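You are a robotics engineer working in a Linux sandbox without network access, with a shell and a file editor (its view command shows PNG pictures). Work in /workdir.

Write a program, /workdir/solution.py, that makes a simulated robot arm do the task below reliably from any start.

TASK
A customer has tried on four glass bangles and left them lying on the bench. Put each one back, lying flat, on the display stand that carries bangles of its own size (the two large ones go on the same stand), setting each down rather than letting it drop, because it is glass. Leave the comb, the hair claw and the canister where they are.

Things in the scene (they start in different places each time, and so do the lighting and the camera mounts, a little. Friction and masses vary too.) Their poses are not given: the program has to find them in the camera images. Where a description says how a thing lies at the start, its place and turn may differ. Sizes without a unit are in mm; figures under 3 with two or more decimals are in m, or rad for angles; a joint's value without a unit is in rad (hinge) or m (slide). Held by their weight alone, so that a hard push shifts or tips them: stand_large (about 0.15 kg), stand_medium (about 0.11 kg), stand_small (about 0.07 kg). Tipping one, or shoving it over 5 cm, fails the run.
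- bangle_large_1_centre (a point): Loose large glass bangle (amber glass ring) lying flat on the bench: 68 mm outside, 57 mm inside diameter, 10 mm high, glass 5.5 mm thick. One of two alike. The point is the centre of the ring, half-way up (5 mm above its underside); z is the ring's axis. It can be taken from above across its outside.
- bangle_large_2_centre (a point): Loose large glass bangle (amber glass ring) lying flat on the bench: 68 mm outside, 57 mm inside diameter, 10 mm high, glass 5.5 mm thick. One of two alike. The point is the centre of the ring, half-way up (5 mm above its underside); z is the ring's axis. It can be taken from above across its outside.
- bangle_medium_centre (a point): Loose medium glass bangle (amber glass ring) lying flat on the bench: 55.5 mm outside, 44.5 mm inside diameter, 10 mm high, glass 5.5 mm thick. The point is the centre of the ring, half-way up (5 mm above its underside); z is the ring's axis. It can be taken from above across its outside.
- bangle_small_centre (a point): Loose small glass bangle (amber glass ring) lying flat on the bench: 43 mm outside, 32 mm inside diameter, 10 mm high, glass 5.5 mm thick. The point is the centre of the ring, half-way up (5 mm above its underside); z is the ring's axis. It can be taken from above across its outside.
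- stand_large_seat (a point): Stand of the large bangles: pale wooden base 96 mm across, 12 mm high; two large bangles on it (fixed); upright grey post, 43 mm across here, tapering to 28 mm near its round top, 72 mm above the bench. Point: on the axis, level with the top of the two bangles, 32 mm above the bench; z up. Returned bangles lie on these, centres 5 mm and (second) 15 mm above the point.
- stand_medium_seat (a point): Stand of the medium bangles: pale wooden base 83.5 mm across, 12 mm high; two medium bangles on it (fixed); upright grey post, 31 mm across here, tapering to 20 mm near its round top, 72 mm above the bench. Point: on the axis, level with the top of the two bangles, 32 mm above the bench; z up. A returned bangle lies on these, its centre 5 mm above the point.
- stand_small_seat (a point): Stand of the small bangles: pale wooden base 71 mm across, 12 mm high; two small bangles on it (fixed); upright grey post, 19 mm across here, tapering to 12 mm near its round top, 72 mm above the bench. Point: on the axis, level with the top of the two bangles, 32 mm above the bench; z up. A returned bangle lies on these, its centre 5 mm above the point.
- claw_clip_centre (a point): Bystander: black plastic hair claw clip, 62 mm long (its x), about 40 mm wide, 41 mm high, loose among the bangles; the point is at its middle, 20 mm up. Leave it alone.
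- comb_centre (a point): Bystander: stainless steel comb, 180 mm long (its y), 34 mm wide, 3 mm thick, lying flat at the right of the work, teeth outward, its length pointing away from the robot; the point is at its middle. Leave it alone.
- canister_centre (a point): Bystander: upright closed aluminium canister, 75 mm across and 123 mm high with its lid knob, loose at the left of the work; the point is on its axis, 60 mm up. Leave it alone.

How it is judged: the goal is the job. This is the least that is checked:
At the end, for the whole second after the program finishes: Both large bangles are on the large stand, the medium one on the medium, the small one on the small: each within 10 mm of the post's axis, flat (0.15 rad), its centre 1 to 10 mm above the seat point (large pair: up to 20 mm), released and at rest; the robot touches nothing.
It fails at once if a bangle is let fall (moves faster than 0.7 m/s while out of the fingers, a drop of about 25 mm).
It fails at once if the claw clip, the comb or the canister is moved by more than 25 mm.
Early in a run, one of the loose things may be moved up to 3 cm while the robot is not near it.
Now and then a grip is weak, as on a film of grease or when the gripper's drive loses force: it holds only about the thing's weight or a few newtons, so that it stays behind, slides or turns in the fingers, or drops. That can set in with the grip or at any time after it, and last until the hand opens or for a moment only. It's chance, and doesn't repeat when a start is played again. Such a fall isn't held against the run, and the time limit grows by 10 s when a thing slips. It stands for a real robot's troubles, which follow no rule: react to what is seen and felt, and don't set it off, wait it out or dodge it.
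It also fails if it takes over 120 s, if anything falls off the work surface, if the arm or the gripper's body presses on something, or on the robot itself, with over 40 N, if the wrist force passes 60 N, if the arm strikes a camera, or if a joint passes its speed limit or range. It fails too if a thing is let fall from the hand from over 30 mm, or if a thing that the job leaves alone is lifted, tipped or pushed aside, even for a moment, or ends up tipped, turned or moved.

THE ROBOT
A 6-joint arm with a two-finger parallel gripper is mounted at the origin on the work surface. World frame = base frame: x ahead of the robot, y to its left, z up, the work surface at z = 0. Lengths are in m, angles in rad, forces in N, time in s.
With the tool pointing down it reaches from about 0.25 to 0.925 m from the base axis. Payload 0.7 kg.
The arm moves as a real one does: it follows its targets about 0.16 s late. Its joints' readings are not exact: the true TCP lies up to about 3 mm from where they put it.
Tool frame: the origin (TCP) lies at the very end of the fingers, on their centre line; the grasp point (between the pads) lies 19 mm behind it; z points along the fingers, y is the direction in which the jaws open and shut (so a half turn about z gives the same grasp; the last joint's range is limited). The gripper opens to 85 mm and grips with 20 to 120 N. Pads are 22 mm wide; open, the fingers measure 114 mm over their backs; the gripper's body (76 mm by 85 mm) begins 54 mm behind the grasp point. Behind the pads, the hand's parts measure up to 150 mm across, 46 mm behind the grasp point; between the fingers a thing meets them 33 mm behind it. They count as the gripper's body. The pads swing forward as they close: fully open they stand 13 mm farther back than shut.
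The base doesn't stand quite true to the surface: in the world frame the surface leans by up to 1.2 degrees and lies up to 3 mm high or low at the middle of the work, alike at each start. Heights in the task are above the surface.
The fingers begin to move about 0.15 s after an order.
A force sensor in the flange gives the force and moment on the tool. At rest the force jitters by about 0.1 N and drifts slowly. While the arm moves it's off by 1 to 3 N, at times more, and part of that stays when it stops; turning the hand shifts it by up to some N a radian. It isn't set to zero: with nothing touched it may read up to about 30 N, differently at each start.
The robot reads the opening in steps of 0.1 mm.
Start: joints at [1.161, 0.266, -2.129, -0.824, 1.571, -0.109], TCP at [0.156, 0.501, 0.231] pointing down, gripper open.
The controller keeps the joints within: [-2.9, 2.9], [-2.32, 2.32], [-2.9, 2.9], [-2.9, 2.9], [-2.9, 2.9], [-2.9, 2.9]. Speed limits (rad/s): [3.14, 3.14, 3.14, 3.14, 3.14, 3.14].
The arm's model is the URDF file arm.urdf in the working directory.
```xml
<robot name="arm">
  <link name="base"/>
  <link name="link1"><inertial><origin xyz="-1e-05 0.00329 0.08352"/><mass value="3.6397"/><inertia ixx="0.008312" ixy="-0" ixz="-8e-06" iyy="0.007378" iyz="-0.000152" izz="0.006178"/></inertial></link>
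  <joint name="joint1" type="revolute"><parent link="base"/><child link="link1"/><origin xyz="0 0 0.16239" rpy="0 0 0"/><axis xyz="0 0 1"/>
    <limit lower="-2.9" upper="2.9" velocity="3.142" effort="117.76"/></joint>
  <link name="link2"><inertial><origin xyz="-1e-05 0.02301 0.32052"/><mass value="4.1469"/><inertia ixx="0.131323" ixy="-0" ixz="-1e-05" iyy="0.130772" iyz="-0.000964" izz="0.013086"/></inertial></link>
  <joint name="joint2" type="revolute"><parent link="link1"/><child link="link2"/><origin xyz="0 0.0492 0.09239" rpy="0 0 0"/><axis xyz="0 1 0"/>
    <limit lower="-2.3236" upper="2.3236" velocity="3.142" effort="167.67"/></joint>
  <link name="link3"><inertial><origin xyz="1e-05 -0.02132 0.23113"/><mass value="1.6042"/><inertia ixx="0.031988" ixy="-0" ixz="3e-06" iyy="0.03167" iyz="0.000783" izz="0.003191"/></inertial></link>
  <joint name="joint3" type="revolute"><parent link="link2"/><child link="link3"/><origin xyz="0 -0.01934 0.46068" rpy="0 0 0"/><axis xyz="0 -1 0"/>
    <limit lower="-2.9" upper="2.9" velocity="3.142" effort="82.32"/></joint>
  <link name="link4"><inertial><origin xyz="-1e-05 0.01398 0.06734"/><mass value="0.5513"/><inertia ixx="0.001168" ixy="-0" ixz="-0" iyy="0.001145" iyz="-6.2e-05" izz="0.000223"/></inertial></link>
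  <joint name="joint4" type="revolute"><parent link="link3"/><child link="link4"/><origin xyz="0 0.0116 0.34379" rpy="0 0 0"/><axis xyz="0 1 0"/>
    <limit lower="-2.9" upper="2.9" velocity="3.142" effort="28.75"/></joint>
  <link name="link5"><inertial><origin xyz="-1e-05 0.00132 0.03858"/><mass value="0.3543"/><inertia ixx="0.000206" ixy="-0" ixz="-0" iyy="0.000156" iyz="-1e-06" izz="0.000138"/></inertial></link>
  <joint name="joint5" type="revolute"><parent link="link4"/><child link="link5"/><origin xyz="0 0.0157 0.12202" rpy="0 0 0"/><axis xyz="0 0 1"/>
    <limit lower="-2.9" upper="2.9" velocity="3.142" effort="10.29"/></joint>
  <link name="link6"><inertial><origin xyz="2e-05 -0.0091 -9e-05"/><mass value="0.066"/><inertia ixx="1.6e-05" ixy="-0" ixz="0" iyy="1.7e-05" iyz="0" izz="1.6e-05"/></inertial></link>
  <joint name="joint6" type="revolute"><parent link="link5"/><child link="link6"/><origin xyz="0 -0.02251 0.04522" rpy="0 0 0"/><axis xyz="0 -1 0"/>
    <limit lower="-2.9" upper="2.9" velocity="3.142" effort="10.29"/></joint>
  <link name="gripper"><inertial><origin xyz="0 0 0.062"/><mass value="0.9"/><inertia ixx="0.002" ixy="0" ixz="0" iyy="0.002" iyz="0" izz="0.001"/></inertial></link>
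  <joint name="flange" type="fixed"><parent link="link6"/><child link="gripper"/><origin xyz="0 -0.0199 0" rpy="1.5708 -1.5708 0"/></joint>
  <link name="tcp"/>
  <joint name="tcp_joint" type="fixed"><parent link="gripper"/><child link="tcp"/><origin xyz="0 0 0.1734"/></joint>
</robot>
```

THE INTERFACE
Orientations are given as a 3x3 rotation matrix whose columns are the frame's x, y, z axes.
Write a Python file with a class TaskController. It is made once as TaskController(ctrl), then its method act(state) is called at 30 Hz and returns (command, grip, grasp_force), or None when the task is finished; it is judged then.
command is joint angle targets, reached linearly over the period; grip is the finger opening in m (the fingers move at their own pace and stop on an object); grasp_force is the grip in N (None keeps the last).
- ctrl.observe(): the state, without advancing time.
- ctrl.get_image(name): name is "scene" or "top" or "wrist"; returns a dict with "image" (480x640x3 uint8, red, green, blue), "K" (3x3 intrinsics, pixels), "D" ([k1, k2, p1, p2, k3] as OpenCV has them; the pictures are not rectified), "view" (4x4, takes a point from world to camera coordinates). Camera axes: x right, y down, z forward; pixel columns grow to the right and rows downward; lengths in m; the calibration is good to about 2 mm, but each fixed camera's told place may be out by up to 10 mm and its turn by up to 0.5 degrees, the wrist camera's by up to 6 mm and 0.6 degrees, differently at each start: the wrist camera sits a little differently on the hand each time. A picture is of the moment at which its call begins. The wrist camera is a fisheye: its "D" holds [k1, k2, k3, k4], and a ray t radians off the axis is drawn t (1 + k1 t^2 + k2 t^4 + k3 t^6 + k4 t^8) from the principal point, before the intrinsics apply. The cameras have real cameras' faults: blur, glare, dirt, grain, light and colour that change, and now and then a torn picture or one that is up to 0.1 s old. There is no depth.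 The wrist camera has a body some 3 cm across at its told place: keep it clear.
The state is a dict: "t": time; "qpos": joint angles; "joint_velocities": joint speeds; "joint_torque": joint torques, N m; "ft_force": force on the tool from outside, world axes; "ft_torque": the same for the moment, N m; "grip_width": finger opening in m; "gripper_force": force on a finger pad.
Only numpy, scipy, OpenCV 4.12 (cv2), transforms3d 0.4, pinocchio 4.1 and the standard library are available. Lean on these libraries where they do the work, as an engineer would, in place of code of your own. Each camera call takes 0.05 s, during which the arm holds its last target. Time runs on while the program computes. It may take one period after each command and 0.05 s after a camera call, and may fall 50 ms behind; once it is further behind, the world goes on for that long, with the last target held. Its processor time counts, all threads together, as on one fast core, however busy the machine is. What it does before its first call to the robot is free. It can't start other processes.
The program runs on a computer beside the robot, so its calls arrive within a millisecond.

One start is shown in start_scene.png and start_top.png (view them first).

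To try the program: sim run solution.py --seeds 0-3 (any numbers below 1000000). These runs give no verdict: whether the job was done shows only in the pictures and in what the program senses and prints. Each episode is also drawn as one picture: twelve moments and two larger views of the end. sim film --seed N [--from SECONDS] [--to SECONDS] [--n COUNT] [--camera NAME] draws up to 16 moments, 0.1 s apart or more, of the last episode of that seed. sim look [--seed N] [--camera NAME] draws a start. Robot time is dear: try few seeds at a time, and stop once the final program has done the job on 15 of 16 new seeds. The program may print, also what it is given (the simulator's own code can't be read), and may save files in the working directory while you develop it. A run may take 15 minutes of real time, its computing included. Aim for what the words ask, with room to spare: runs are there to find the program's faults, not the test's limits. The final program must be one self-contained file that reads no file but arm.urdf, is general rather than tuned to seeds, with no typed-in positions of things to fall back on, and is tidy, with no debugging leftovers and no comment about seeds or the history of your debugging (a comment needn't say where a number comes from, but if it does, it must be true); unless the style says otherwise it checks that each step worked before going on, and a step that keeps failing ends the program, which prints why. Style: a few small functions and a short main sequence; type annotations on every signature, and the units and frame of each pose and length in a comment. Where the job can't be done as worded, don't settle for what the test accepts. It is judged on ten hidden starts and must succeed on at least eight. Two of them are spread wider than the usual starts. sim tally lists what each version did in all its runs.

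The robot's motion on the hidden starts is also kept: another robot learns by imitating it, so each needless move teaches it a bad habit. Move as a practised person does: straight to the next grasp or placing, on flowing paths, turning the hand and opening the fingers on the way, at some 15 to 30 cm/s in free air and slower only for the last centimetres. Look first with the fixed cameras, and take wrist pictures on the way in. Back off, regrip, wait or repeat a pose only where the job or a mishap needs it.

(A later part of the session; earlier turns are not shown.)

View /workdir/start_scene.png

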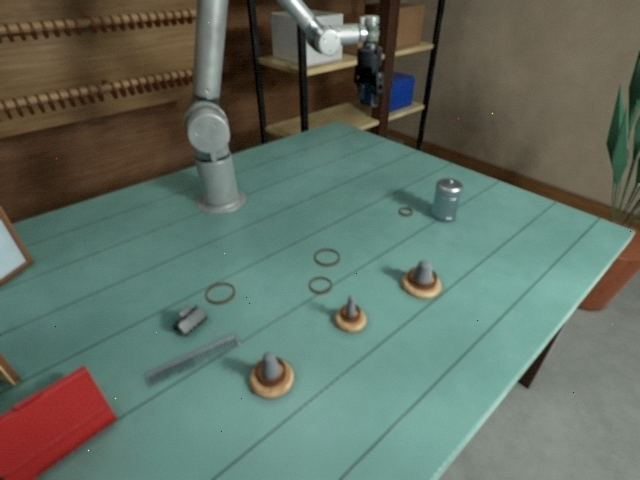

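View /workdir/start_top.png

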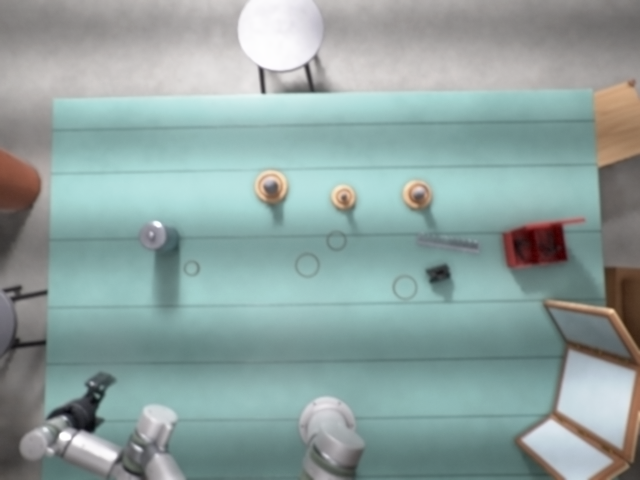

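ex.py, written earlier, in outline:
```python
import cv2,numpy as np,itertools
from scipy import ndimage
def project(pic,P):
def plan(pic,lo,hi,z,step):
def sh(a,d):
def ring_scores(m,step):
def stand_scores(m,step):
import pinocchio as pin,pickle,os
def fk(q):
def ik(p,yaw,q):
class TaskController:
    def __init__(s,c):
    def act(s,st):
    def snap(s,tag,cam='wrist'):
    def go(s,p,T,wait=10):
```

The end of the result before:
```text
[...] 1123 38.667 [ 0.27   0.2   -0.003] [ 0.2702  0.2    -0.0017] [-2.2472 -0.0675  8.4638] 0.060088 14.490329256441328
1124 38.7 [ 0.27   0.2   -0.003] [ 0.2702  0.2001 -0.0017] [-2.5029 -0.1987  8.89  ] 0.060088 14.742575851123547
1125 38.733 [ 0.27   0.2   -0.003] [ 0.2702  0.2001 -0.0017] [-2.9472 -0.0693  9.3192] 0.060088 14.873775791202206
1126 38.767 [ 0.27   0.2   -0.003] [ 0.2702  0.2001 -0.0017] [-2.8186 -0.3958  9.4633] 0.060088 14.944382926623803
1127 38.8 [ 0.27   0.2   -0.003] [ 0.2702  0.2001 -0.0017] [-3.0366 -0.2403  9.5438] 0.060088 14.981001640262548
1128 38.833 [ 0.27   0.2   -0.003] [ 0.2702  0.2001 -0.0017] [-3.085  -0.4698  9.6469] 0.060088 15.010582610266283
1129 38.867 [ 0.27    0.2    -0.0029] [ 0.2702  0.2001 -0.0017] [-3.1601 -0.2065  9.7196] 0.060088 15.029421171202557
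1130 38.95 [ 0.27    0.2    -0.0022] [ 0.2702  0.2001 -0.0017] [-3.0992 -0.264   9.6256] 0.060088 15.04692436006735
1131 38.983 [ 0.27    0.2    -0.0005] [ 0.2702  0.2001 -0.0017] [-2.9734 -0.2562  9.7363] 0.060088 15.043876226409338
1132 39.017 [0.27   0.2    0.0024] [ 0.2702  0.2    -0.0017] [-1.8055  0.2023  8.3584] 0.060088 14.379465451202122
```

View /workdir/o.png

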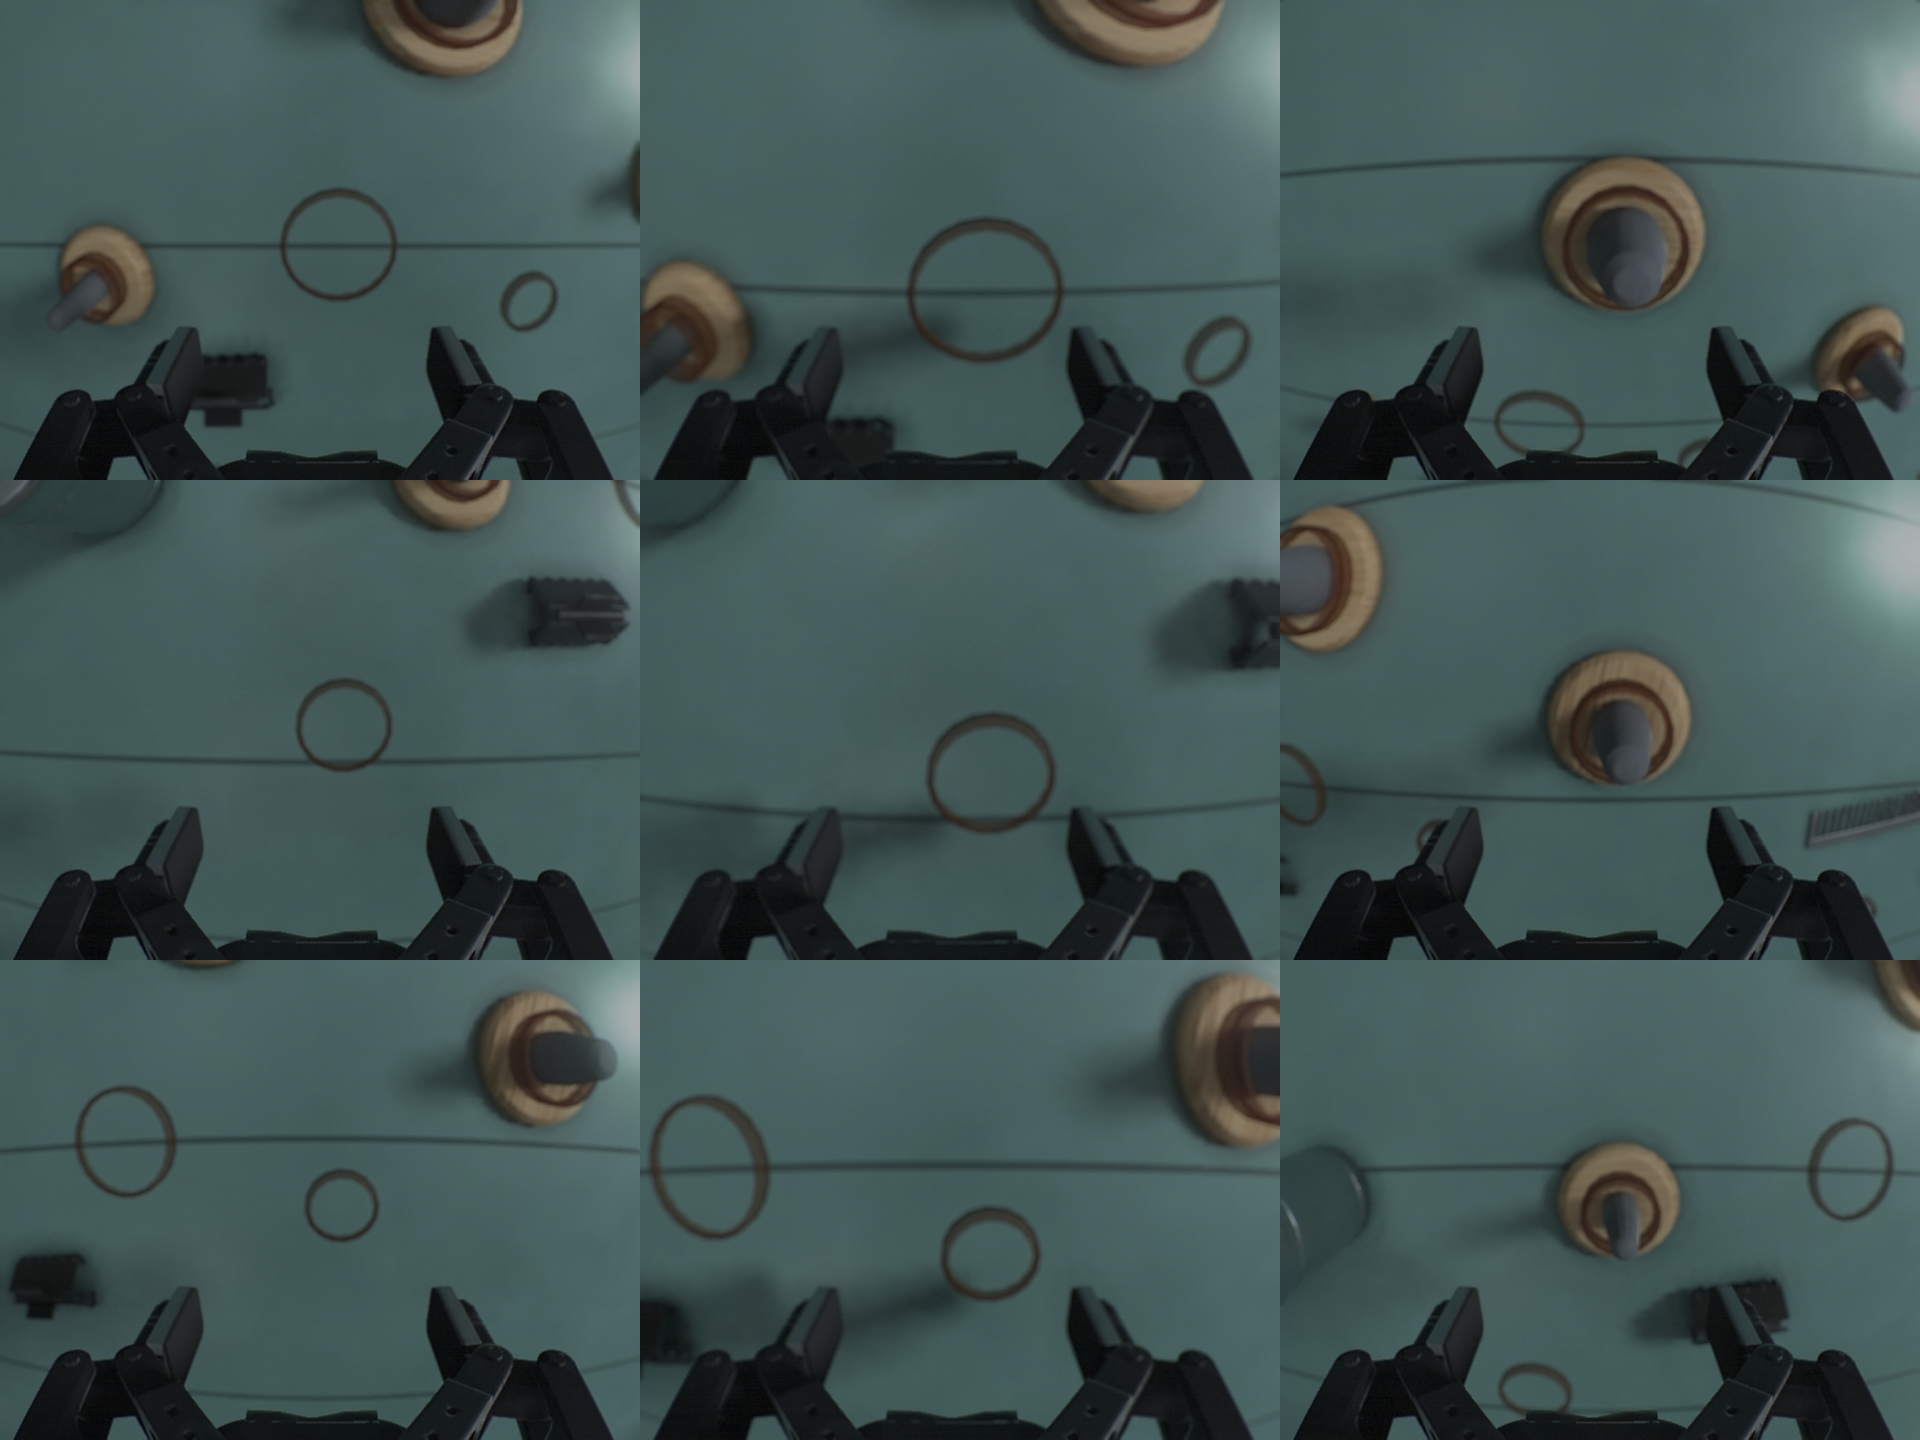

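```bash
cd /workdir; cat > p4.py <<'E'
import pickle
from ex import *
from scipy.optimize import least_squares
from scipy.signal import lfilter
np.set_printoptions(precision=3,suppress=True,linewidth=200)
log,pics=pickle.load(open('data/ex0.pkl','rb'))
t=np.array([l[0]['t'] for l in log]);Q=np.array([l[0]['qpos'] for l in log]);C=np.array([l[1] for l in log]);V=np.array([l[0]['joint_velocities'] for l in log])
print(C.min(0),C.max(0),abs(V).max(0),abs(V).argmax(0))
for i in range(0,len(t),45):print(i,log[i][2],C[i],(Q-C)[i]*1e3)
# delay + first order fit
tt=np.arange(0,t[-1],.002)
tc=np.r_[t[1:],t[-1]+1/30]
for j in range(6):
    u=np.interp(tt,np.c_[tc-1/30,tc].ravel()+np.arange(2*len(t))*1e-7,np.c_[np.r_[C[0,j],C[:-1,j]],C[:,j]].ravel())
    def r(x):
        a=.002/x[1];y=lfilter([a],[1,a-1],u-u[0])+u[0]
        return (np.interp(t-x[0],tt,y)-Q[:,j])[:800]
    s=least_squares(r,[.08,.08]);print(j,s.x,s.fun.std()*1e3)
ims=[]
for e in(0,1):
  log,pics=pickle.load(open(f'data/ex{e}.pkl','rb'))
  ims.append(np.hstack([cv2.resize((255*(pics[k]['image'][140:380,220:460,::-1]/255)**.7).astype(np.uint8),None,fx=2.7,fy=2.7,interpolation=cv2.INTER_CUBIC) for k in(5,17,7)]))
cv2.imwrite('o.png',np.vstack(ims))
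E
python3 p4.py
```

View /workdir/o.png

View /workdir/pics/film_14_0.png

```text
[-0.693  0.167 -2.965 -2.692  1.571 -0.693] [ 1.161  1.317 -1.77  -0.825  1.571  0.586] [1.579 2.737 1.003 3.023 0.006 1.518] [1005  971  851  971  961 1005]
0 [0.155 0.501 0.231 1.27 ] [ 1.161  0.266 -2.13  -0.825  1.571 -0.109] [ 0.037  0.096  1.118  2.358  0.016 -0.02 ]
45 [0.498 0.127 0.157 0.11 ] [ 0.139  0.41  -2.249 -1.088  1.571  0.029] [110.053 -65.692 -66.751  -2.008  -0.022 -34.001]
90 [0.53  0.092 0.09  0.   ] [ 0.065  0.607 -2.225 -1.261  1.571  0.065] [-0.023 -7.824  6.892 15.364  0.008  0.006]
135 [0.53  0.092 0.035 0.   ] [ 0.065  0.754 -2.235 -1.418  1.571  0.065] [ -0.028 -31.581   0.517  30.005   0.016   0.008]
180 [0.533 0.091 0.15  0.   ] [ 0.063  0.461 -2.179 -1.07   1.571  0.063] [  2.307   3.404 -12.275 -12.207   0.018   2.345]
225 [0.674 0.036 0.15  0.   ] [-0.031  0.645 -1.77  -0.845  1.571 -0.031] [ 0.183 -0.886 -1.154 -0.569  0.002  0.331]
270 [0.674 0.036 0.142 0.   ] [-0.031  0.659 -1.776 -0.864  1.571 -0.031] [ -0.555  56.525 -22.475 -67.235   0.005   0.025]
315 [0.424 0.249 0.15  0.   ] [ 0.415  0.401 -2.315 -1.145  1.571  0.415] [-111.852   30.351   71.306   40.893    0.02  -108.884]
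360 [0.358 0.306 0.092 0.   ] [ 0.586  0.553 -2.418 -1.401  1.571  0.586] [  0.019 -83.431  15.659  90.426   0.018   0.005]
405 [0.358 0.306 0.048 0.   ] [ 0.586  0.698 -2.431 -1.559  1.571  0.586] [ 0.015 -7.233  0.198  6.444  0.016  0.002]
450 [0.358 0.306 0.15  0.   ] [ 0.586  0.375 -2.374 -1.178  1.571  0.586] [  0.012  58.608 -20.307 -75.238   0.01    0.004]
495 [ 0.58  -0.156  0.15   0.   ] [-0.358  0.54  -2.003 -0.972  1.571 -0.358] [ 16.439 -14.234 -24.841 -14.002  -0.034  16.414]
540 [ 0.58  -0.156  0.108  0.   ] [-0.358  0.627 -2.029 -1.086  1.571 -0.358] [ -0.021  37.886  -6.94  -45.417   0.011   0.041]
585 [ 0.524 -0.081  0.15   0.   ] [-0.262  0.448 -2.209 -1.086  1.571 -0.262] [-27.746  22.898  51.775  28.853   0.018 -27.86 ]
630 [ 0.49  -0.036  0.12   0.   ] [-0.19   0.483 -2.343 -1.256  1.571 -0.19 ] [  0.051 -75.064  19.967  85.062  -0.003   0.019]
675 [ 0.49  -0.036  0.05   0.   ] [-0.19   0.695 -2.372 -1.496  1.571 -0.19 ] [ 0.076 -0.767  0.103  1.048 -0.004  0.028]
720 [ 0.49  -0.036  0.132  0.   ] [-0.19   0.45  -2.334 -1.213  1.571 -0.19 ] [   0.064  165.711  -34.158 -185.771    0.003    0.008]
765 [0.506 0.239 0.15  0.   ] [ 0.338  0.485 -2.125 -1.04   1.571  0.338] [-44.95  -22.067 -36.308 -20.163   0.035 -47.362]
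810 [0.506 0.244 0.09  0.   ] [ 0.347  0.628 -2.154 -1.211  1.571  0.347] [-0.051 -0.766  1.515  0.713  0.003  0.031]
855 [ 0.336 -0.04   0.15   0.   ] [-0.288  0.226 -2.731 -1.386  1.571 -0.288] [259.034  58.625 146.054  87.979   0.006 249.725]
900 [ 0.27  -0.15   0.015  0.   ] [-0.693  1.264 -2.955 -2.649  1.571 -0.693] [   2.918 -107.229   57.593  104.009    0.006    0.358]
945 [ 0.27  -0.15   0.005  0.   ] [-0.693  1.317 -2.946 -2.692  1.571 -0.693] [ 0.003 -3.755 46.006 -1.484  0.16  -0.726]
990 [ 0.27  -0.098  0.15   0.   ] [-0.548  0.179 -2.869 -1.477  1.571 -0.548] [-109.989   17.968   42.701   28.593   -0.033 -103.157]
1035 [0.27  0.2   0.099 0.   ] [ 0.467  0.533 -2.814 -1.777  1.571  0.467] [  -1.855 -218.512   54.668  261.256    0.013   -0.306]
1080 [0.27  0.2   0.009 0.   ] [ 0.467  1.097 -2.842 -2.369  1.571  0.467] [ 0.005 -9.244 -2.267  8.232  0.02   0.123]
1125 [ 0.27   0.2   -0.003  0.   ] [ 0.467  1.157 -2.833 -2.419  1.571  0.467] [ 0.064 -2.094 -1.924 -2.408 -0.341  0.588]
0 [0.077 0.076] 1.198019596078514
1 [0.081 0.08 ] 2.251155737328391
2 [0.072 0.085] 2.411149456920683
3 [0.058 0.097] 1.226680434007127
4 [0.08 0.08] 0.014914915828567311
5 [0.055 0.096] 0.3617271164680758
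```

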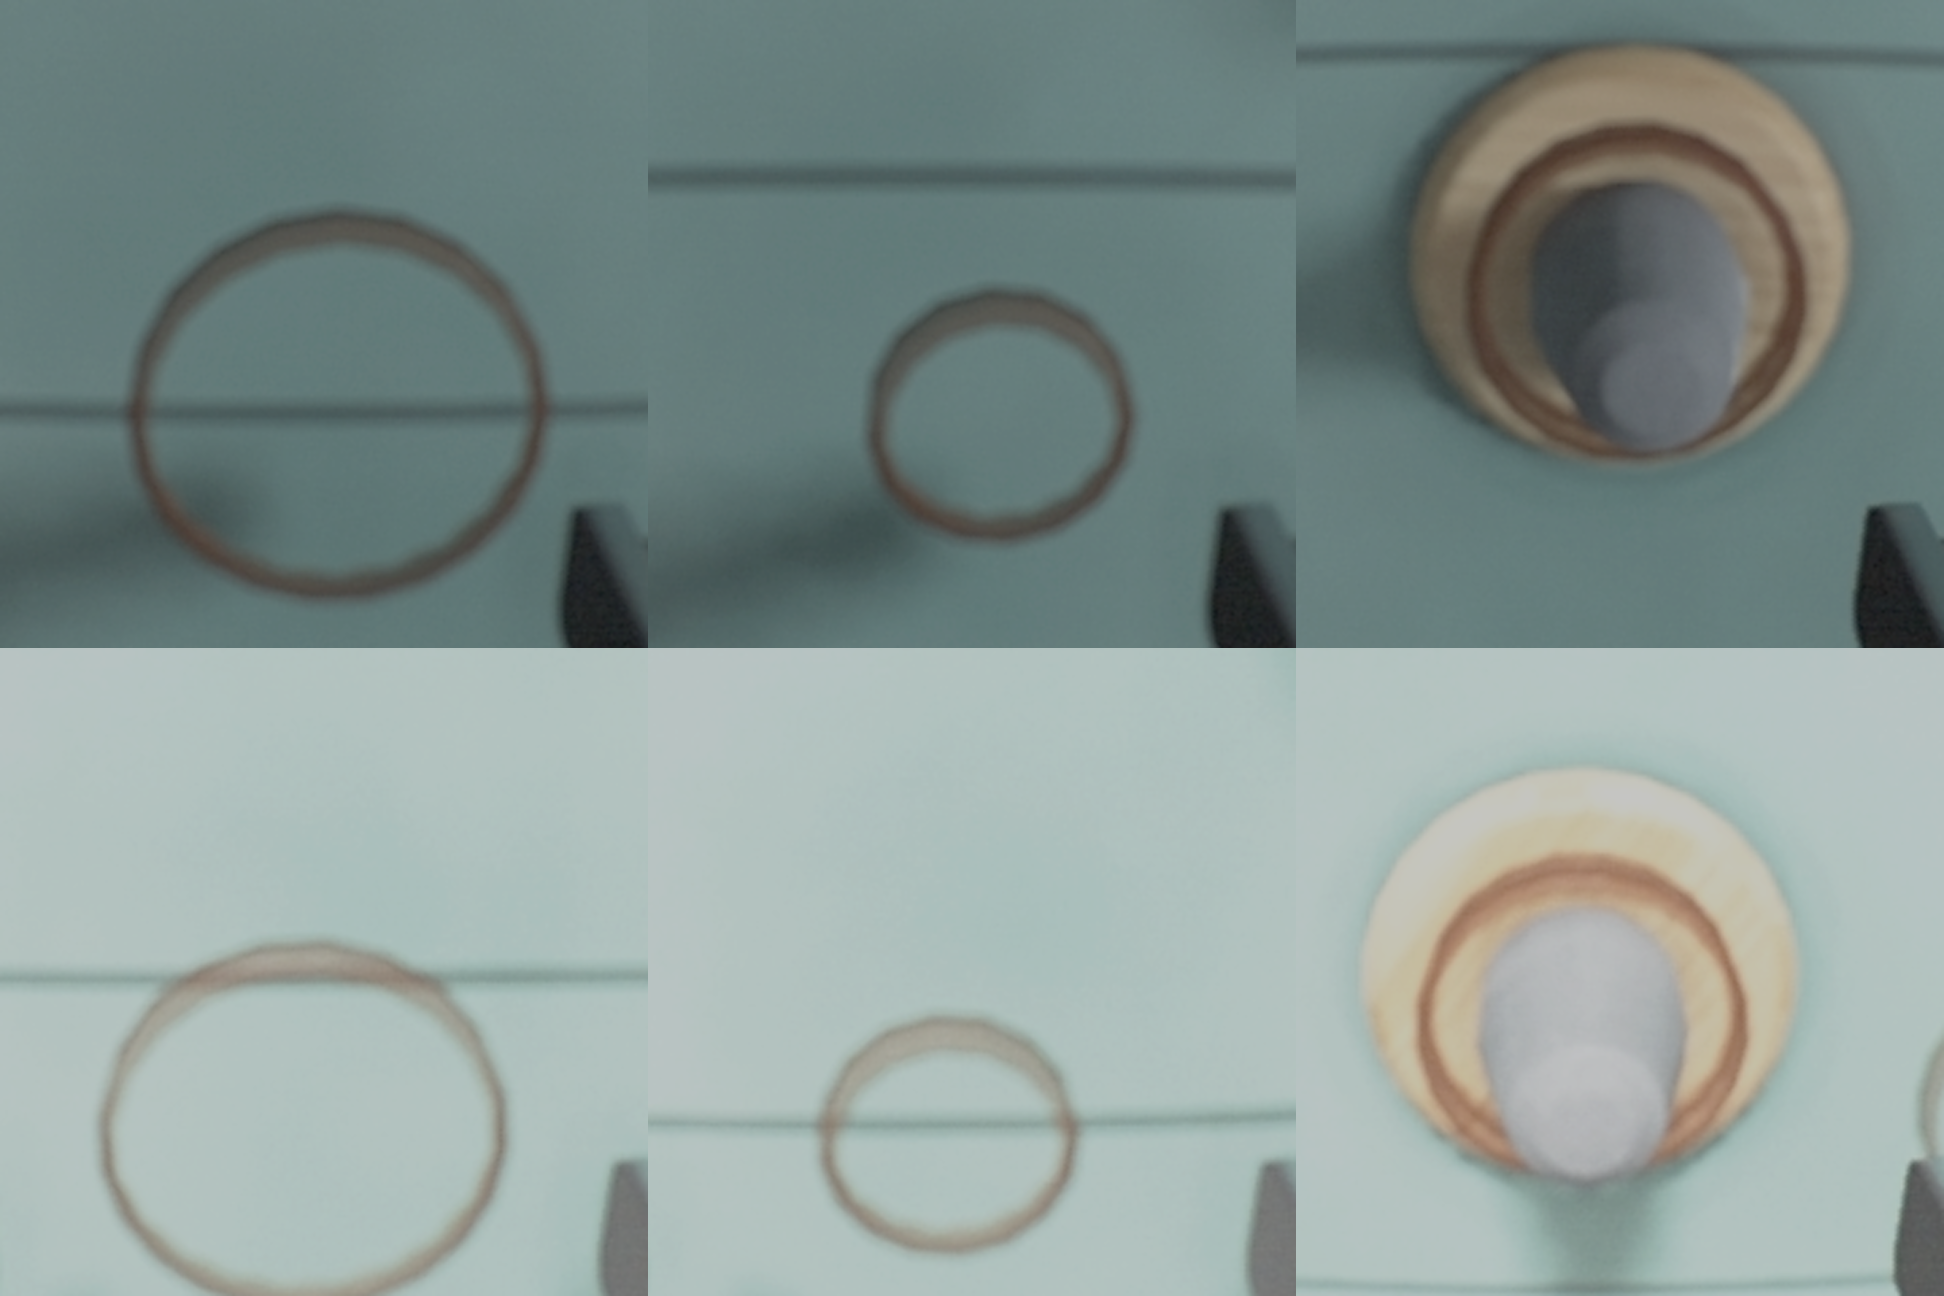

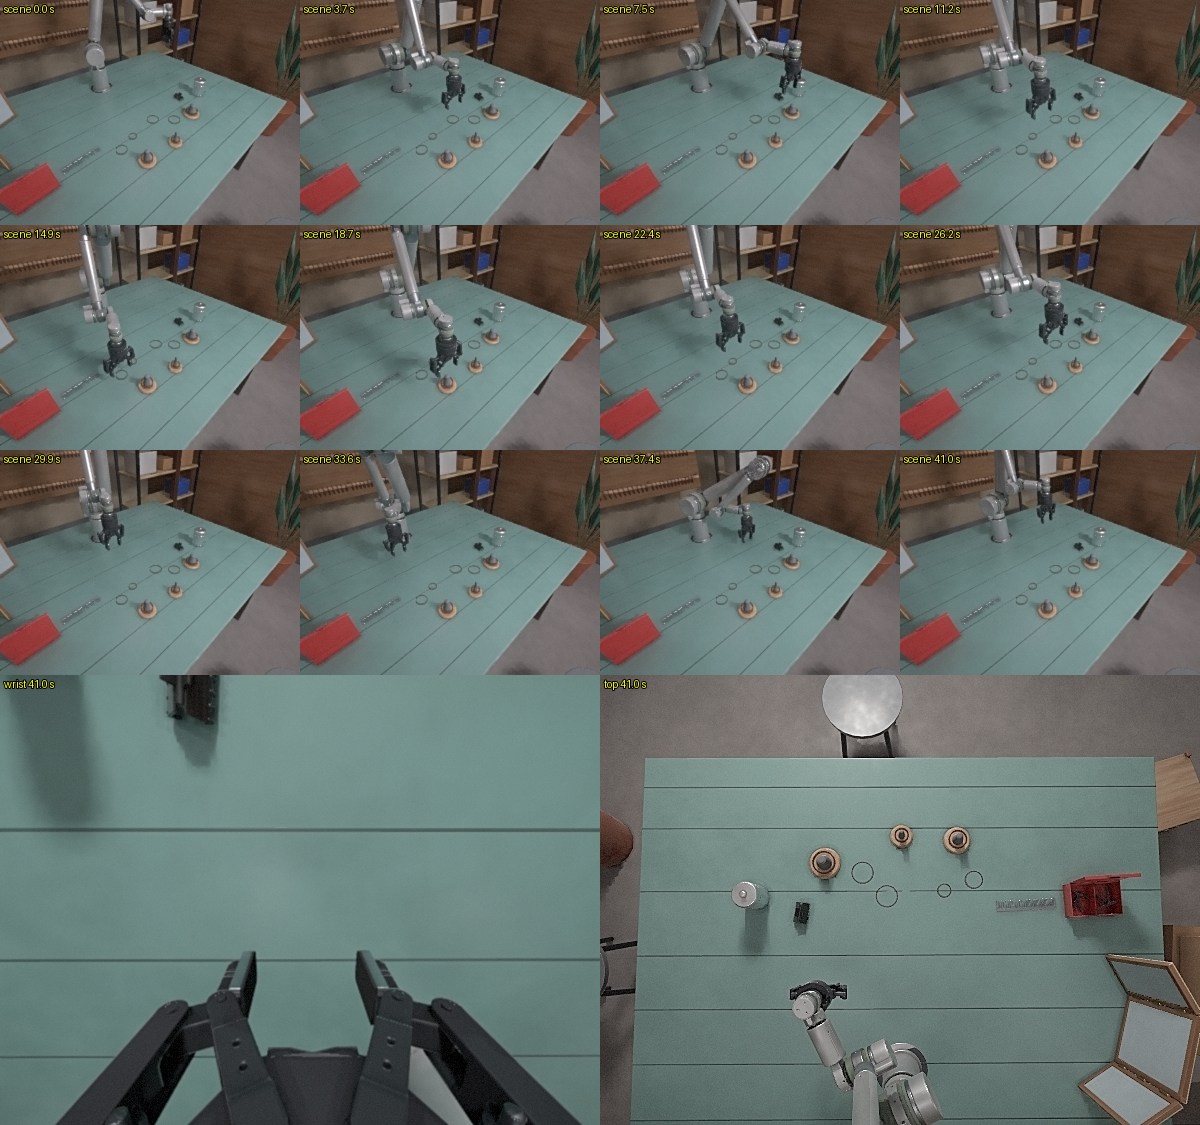

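```bash
cd /workdir; cat > fit.py <<'E'
from ex import *
from scipy.optimize import least_squares
from scipy.spatial.transform import Rotation as Rot
def sample(ch,uv): return cv2.remap(ch,uv.astype(np.float32),None,cv2.INTER_LINEAR,borderMode=cv2.BORDER_REPLICATE)
def normals(a,b):
    t=b-a;t/=np.linalg.norm(t,axis=1,keepdims=True);return np.c_[t[:,1],-t[:,0]]
def fit_outline(ch,outline,x,spread,reaches,floor=.01):
    x0=x.copy()
    for reach in reaches:
        a,b=outline(x);n=normals(a,b)
        s=np.arange(-reach-1,reach+1.1,.5)
        g=np.gradient(sample(ch,a[:,None]+s[:,None]*n[:,None]),axis=1)*2
        k=g[:,1:-1].argmax(1)+1;i=np.arange(len(k))
        l,c,r=g[i,k-1],g[i,k],g[i,k+1]
        ok=(c>floor)&(c>=l)&(c>=r)
        e=a+n*(s[k]+.25*(r-l)/np.maximum(2*c-l-r,1e-9)*ok)[:,None]
        res=lambda x:((outline(x)[0]-e)*n).sum(1)
        x=least_squares(lambda x:np.r_[res(x)*ok,(x-x0)/spread*.3],x,x_scale=spread,loss='cauchy',f_scale=max(.7,reach/5),max_nfev=8).x
    return x,res(x),ok,e
def setback(w): return .0572-np.sqrt(.0575**2-(w/2-.0057)**2)
def pads(w):
    z=-setback(w);A=[];B=[]
    for s in(1,-1):
        y=s*w/2
        for p,q,n in(((.011,y+s*.0058,z),(.011,y+s*.0018,z),8),((.008,y,z),(-.008,y,z),12),((-.011,y,z-.004),(-.011,y,z-.026),12)):
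            P=np.linspace(p,q,n);A.append(P);B.append(P+s*(P[1]-P[0]))
    return np.vstack(A),np.vstack(B)
def shift(x): return pin.SE3(pin.exp3(x[3:]),x[:3]).homogeneous
def calib(pic,T,w):
    V=pic['view']@T;A,B=pads(w)
    ch=cv2.GaussianBlur(np.log(pic['image'][...,1].astype(np.float32)+8),(0,0),1)
    def outline(x):
        p=dict(pic,view=shift(x)@V);return project(p,A),project(p,B)
    a,b=outline(np.zeros(6));n=normals(a,b)
    G=np.mgrid[-25:26,-25:26].reshape(2,-1).T[:,None]
    sc=np.tanh((sample(ch,a+G+2*n)-sample(ch,a+G-2*n))/.3).sum(1)
    x=np.zeros(6);x[:2]=G[sc.argmax(),0]*(A@V[2,:3]+V[2,3]).mean()/pic['K'][0,0]
    return fit_outline(ch,outline,x,np.array([.004]*3+[.002]*3),(6,3,2))+(outline,)
if __name__=='__main__':
  np.set_printoptions(precision=2,suppress=True,linewidth=200)
  ims=[]
  for i in range(12):
    d=pickle.load(open(f'data/start{i}.pkl','rb'));w=d['wrist']
    x,r,ok,e,o=calib(w,fk(d['st']['qpos']).homogeneous,d['st']['grip_width'])
    print(x*1e3,r[ok].std().round(2),ok.mean(),np.array([r[a:b].mean() for a,b in((0,8),(8,20),(20,32),(32,40),(40,52),(52,64))]))
    im=cv2.resize(w['image'][280:440,140:520,::-1],None,fx=2.5,fy=2.5)
    for u in o(x)[0]:cv2.circle(im,(int((u[0]-139.5)*2.5),int((u[1]-279.5)*2.5)),1,(0,0,255),-1)
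    ims.append(im)
  cv2.imwrite('o.png',np.vstack([np.hstack(ims[i:i+2]) for i in(0,2,8)]))
  for e in(0,1):
    log,pics=pickle.load(open(f'data/ex{e}.pkl','rb'))
    for k in(0,2,3,4,8,9,14,20,21):
        p=pics[k];x,r,ok,_,o=calib(p,fk(p['st']['qpos']).homogeneous,p['st']['grip_width']);print(e,k,x*1e3,r[ok].std().round(2),ok.mean(),p['st']['grip_width'])
E
python3 fit.py
```

View /workdir/o.png

```text
[  9.16 -10.74   3.07  -1.38  -2.87  -1.02] 0.85 0.21875 [-1.3  -0.43 -0.06  0.92 -0.21  1.07]
[ 8.08 -4.48 -4.34 -0.53 -1.08 -3.9 ] 0.92 0.296875 [ 1.78  2.61 -0.36  0.1   0.62  1.31]
[ 3.71 -6.41 -2.91  0.04 -0.03 -0.1 ] 1.26 0.34375 [ 1.66  0.39 -0.08 -0.66  0.09 -0.  ]
[-7.75 -3.32 -0.5   0.64 -1.2  -0.55] 1.0 0.21875 [-2.98 -0.55  2.08 -2.38 -0.75  0.45]
[-8.35 -6.09 -4.17  0.02 -0.91 -3.56] 1.01 0.265625 [-1.29  0.55  1.67 -1.7   0.44  0.13]
[ 5.82 -7.12 -4.93  0.52  0.59 -1.72] 0.77 0.234375 [ 2.01  1.25 -0.99  0.71  1.83  1.18]
[ 4.04 -2.87  5.82 -0.05 -0.6  -0.81] 1.27 0.4375 [ 1.39 -0.62 -0.43  2.92 -0.24 -2.13]
[ -8.87 -11.11   0.48  -0.08   0.23   0.17] 0.73 0.203125 [-1.44 -0.23 -0.25 -0.1   0.34  0.32]
[-8.02 -6.45 -0.55 -0.12  0.09  0.03] 1.09 0.21875 [ 0.48 -0.32 -0.07 -1.65  0.69  0.02]
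[3.51 2.15 4.91 0.47 0.6  0.76] 1.51 0.359375 [-1.09 -1.46  0.38  0.63  0.79  0.92]
[ 8.36 -5.07 -4.47 -0.4  -0.72 -1.5 ] 1.18 0.296875 [ 1.39  0.35 -0.07  0.24 -0.23 -0.13]
[ 2.97 -4.36 -0.86  0.43  0.45 -1.38] 1.29 0.296875 [-3.56 -0.18  0.29 -1.69  1.09  1.79]
0 0 [ 3.91 -5.91 -3.39 -0.4  -0.77 -2.54] 1.1 0.3125 0.08537600000000001
0 2 [ 3.98 -3.34 -2.5   0.1  -0.69 -3.42] 0.98 0.328125 0.085028
0 3 [ 3.02 -5.65 -4.36 -0.77 -0.37 -0.1 ] 1.09 0.28125 0.085028
0 4 [ 2.94 -5.44 -4.99 -0.7   0.    0.15] 1.27 0.3125 0.085028
0 8 [ 4.56 -3.1  -0.13  0.7   1.42  0.38] 1.19 0.21875 0.085028
0 9 [ 4.63 -4.68  0.62 -0.21 -0.9   0.04] 1.3 0.234375 0.085028
0 14 [ 1.76 -8.88  0.6   0.33  0.44  0.15] 0.21 0.203125 0.085028
0 20 [ 3.1  -1.86  1.38 -0.02 -0.38 -0.08] 1.57 0.265625 0.060088
0 21 [ 1.1  -8.29  3.49 -0.47 -1.6  -0.55] 0.67 0.234375 0.060088
1 0 [-8.   -2.96 -0.67  0.15 -0.47 -0.12] 0.62 0.203125 0.08537600000000001
1 2 [-8.42  1.04  2.12  0.14 -0.31 -0.05] 0.84 0.25 0.085028
1 3 [-7.85  0.18 -0.04 -0.03  0.33 -0.13] 1.16 0.265625 0.085028
1 4 [-7.69  0.39 -0.42  0.46 -1.16 -0.23] 1.18 0.25 0.085028
1 8 [-3.47 -8.07 -2.14  0.4  -0.61  0.55] 1.09 0.375 0.085028
1 9 [-6.4  -1.92 -3.33  0.19 -0.64 -2.85] 0.67 0.5 0.085028
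1 14 [-5.92 -4.3   1.56  0.24 -0.14  0.02] 0.97 0.234375 0.085028
1 20 [-2.71 -9.07  1.09  0.36 -0.45 -0.18] 0.45 0.21875 0.060088
1 21 [-4.21 -5.09  1.4   0.2   0.02  0.03] 0.98 0.203125 0.060088
```

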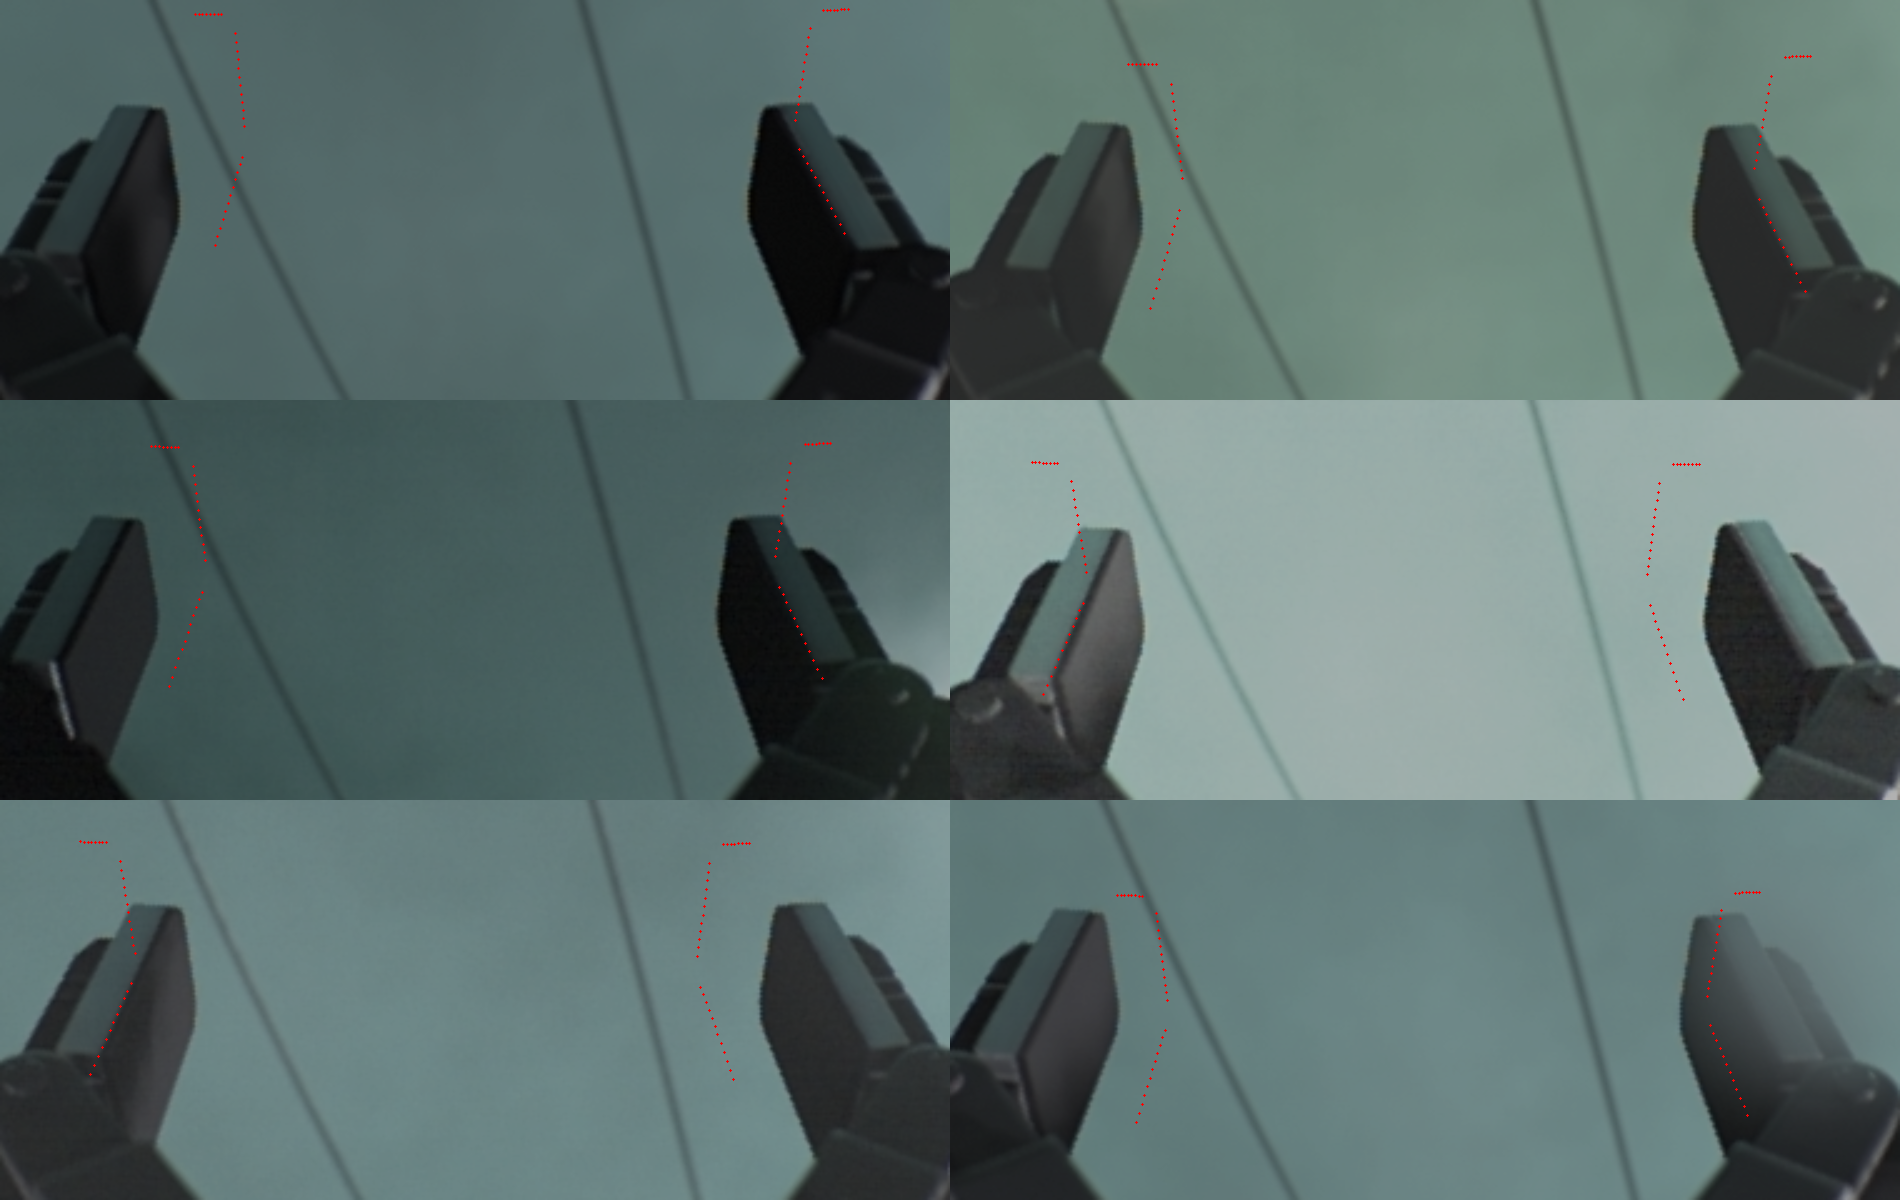

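```bash
cd /workdir; sed -i 's/B.append(P+s\*(P\[1\]-P\[0\]))/B.append(P-s*(P[1]-P[0]))/; s/ch=cv2.GaussianBlur(np.log(pic\[.image.\]\[...,1\].astype(np.float32)+8),(0,0),1)/ch=cv2.GaussianBlur(pic["image"][...,1].astype(np.float32),(0,0),1);ch\/=ch.mean()/' fit.py; python3 fit.py
```

View /workdir/o.png

```text
[  -0.4   -14.35    2.77 -117.08   -0.83   -0.72] 0.78 0.953125 [ 0.19 -0.22  1.28  0.16 -0.19  0.81]
[ 0.04  5.4   1.99  0.08 -0.6  -8.78] 0.26 0.6875 [ 3.49 -0.04  0.07  0.05  0.06  2.85]
[  2.97   4.33  -0.4   -1.07 -45.29   4.71] 0.98 0.84375 [ 0.39 -0.46  0.69 -0.09  0.04  4.16]
[   1.15  -13.76    5.56 -137.39   -1.52   -5.65] 0.72 0.953125 [ 0.23 -0.23  1.11  0.1  -0.13  0.82]
[   1.21  -14.07    1.64 -122.55   -1.12   -2.03] 0.74 0.953125 [ 0.26 -0.17  1.2   0.19 -0.21  0.79]
[  -2.45  -14.85    4.08 -121.83    0.17   -2.92] 0.79 1.0 [ 0.14 -0.17  0.94  0.22 -0.31  0.81]
[   0.83  -20.45    6.92 -123.97    0.95    5.15] 0.84 0.984375 [ 0.25 -0.17  0.96  0.12 -0.27  0.99]
[  -0.73  -17.96    9.76 -123.5    -0.05   -4.  ] 0.8 1.0 [ 0.13 -0.16  0.99  0.22 -0.19  0.74]
[   1.74  -14.34    4.04 -118.17    0.51    1.67] 0.73 0.96875 [ 0.14 -0.14  0.98  0.11 -0.21  0.88]
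[  -2.57  -14.62    5.33 -129.71    0.97    7.31] 0.79 1.0 [ 0.16 -0.19  0.86  0.15 -0.25  0.88]
[   0.83  -11.54    8.89 -124.19    3.31    5.39] 0.83 0.9375 [ 0.12 -0.12  1.09  0.2  -0.28  1.13]
[  -4.55  -13.19    9.43 -124.98   -0.27   -4.2 ] 0.7 0.984375 [ 0.14 -0.22  0.76  0.14 -0.16  0.91]
0 0 [  -4.62  -12.51    5.42 -120.56   -0.95   -3.43] 0.76 0.875 0.08537600000000001
0 2 [-5.35  3.86 -1.65 -1.49  1.47 -0.55] 1.18 0.828125 0.085028
0 3 [-4.42  4.24 -0.42 -1.61 -1.9  -2.63] 1.05 0.734375 0.085028
0 4 [  -4.28  -12.63    4.75 -120.76   -2.59   -2.07] 0.91 0.96875 0.085028
0 8 [  -4.67  -12.51    5.12 -119.19   -0.49   -2.8 ] 0.76 0.984375 0.085028
0 9 [  -4.59  -14.03    5.46 -130.6    -1.29   -2.32] 0.73 0.96875 0.085028
0 14 [  -4.71  -12.98    5.38 -123.22   -0.57   -2.9 ] 0.7 0.953125 0.085028
0 20 [-4.45  2.8  -5.17 -1.29 -0.69 -6.87] 1.12 0.953125 0.060088
0 21 [-4.35  2.72 -5.42 -1.14 -0.27 -3.16] 1.03 0.921875 0.060088
1 0 [   1.19  -13.3     5.33 -133.94   -1.8    -5.63] 0.77 0.96875 0.08537600000000001
1 2 [   1.1   -12.69    4.98 -129.39   -1.78   -6.05] 0.85 1.0 0.085028
1 3 [   1.32  -13.75    5.2  -137.35   -3.03   -5.32] 0.74 0.9375 0.085028
1 4 [   1.12  -14.83    5.18 -144.98   -2.2    -5.34] 0.86 0.96875 0.085028
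1 8 [   1.07  -12.35    4.8  -127.     -1.88   -6.71] 0.8 0.984375 0.085028
1 9 [   1.41  -13.01    4.79 -131.69   -3.52   -4.89] 0.86 0.984375 0.085028
1 14 [   1.12  -12.73    5.05 -129.9    -1.91   -5.86] 0.76 0.96875 0.085028
1 20 [ 0.68  4.72 -4.13 -0.59  1.23  0.58] 0.93 0.859375 0.060088
1 21 [ 1.47  4.02 -5.12 -1.72 -4.01 -0.93] 0.95 0.953125 0.060088
```

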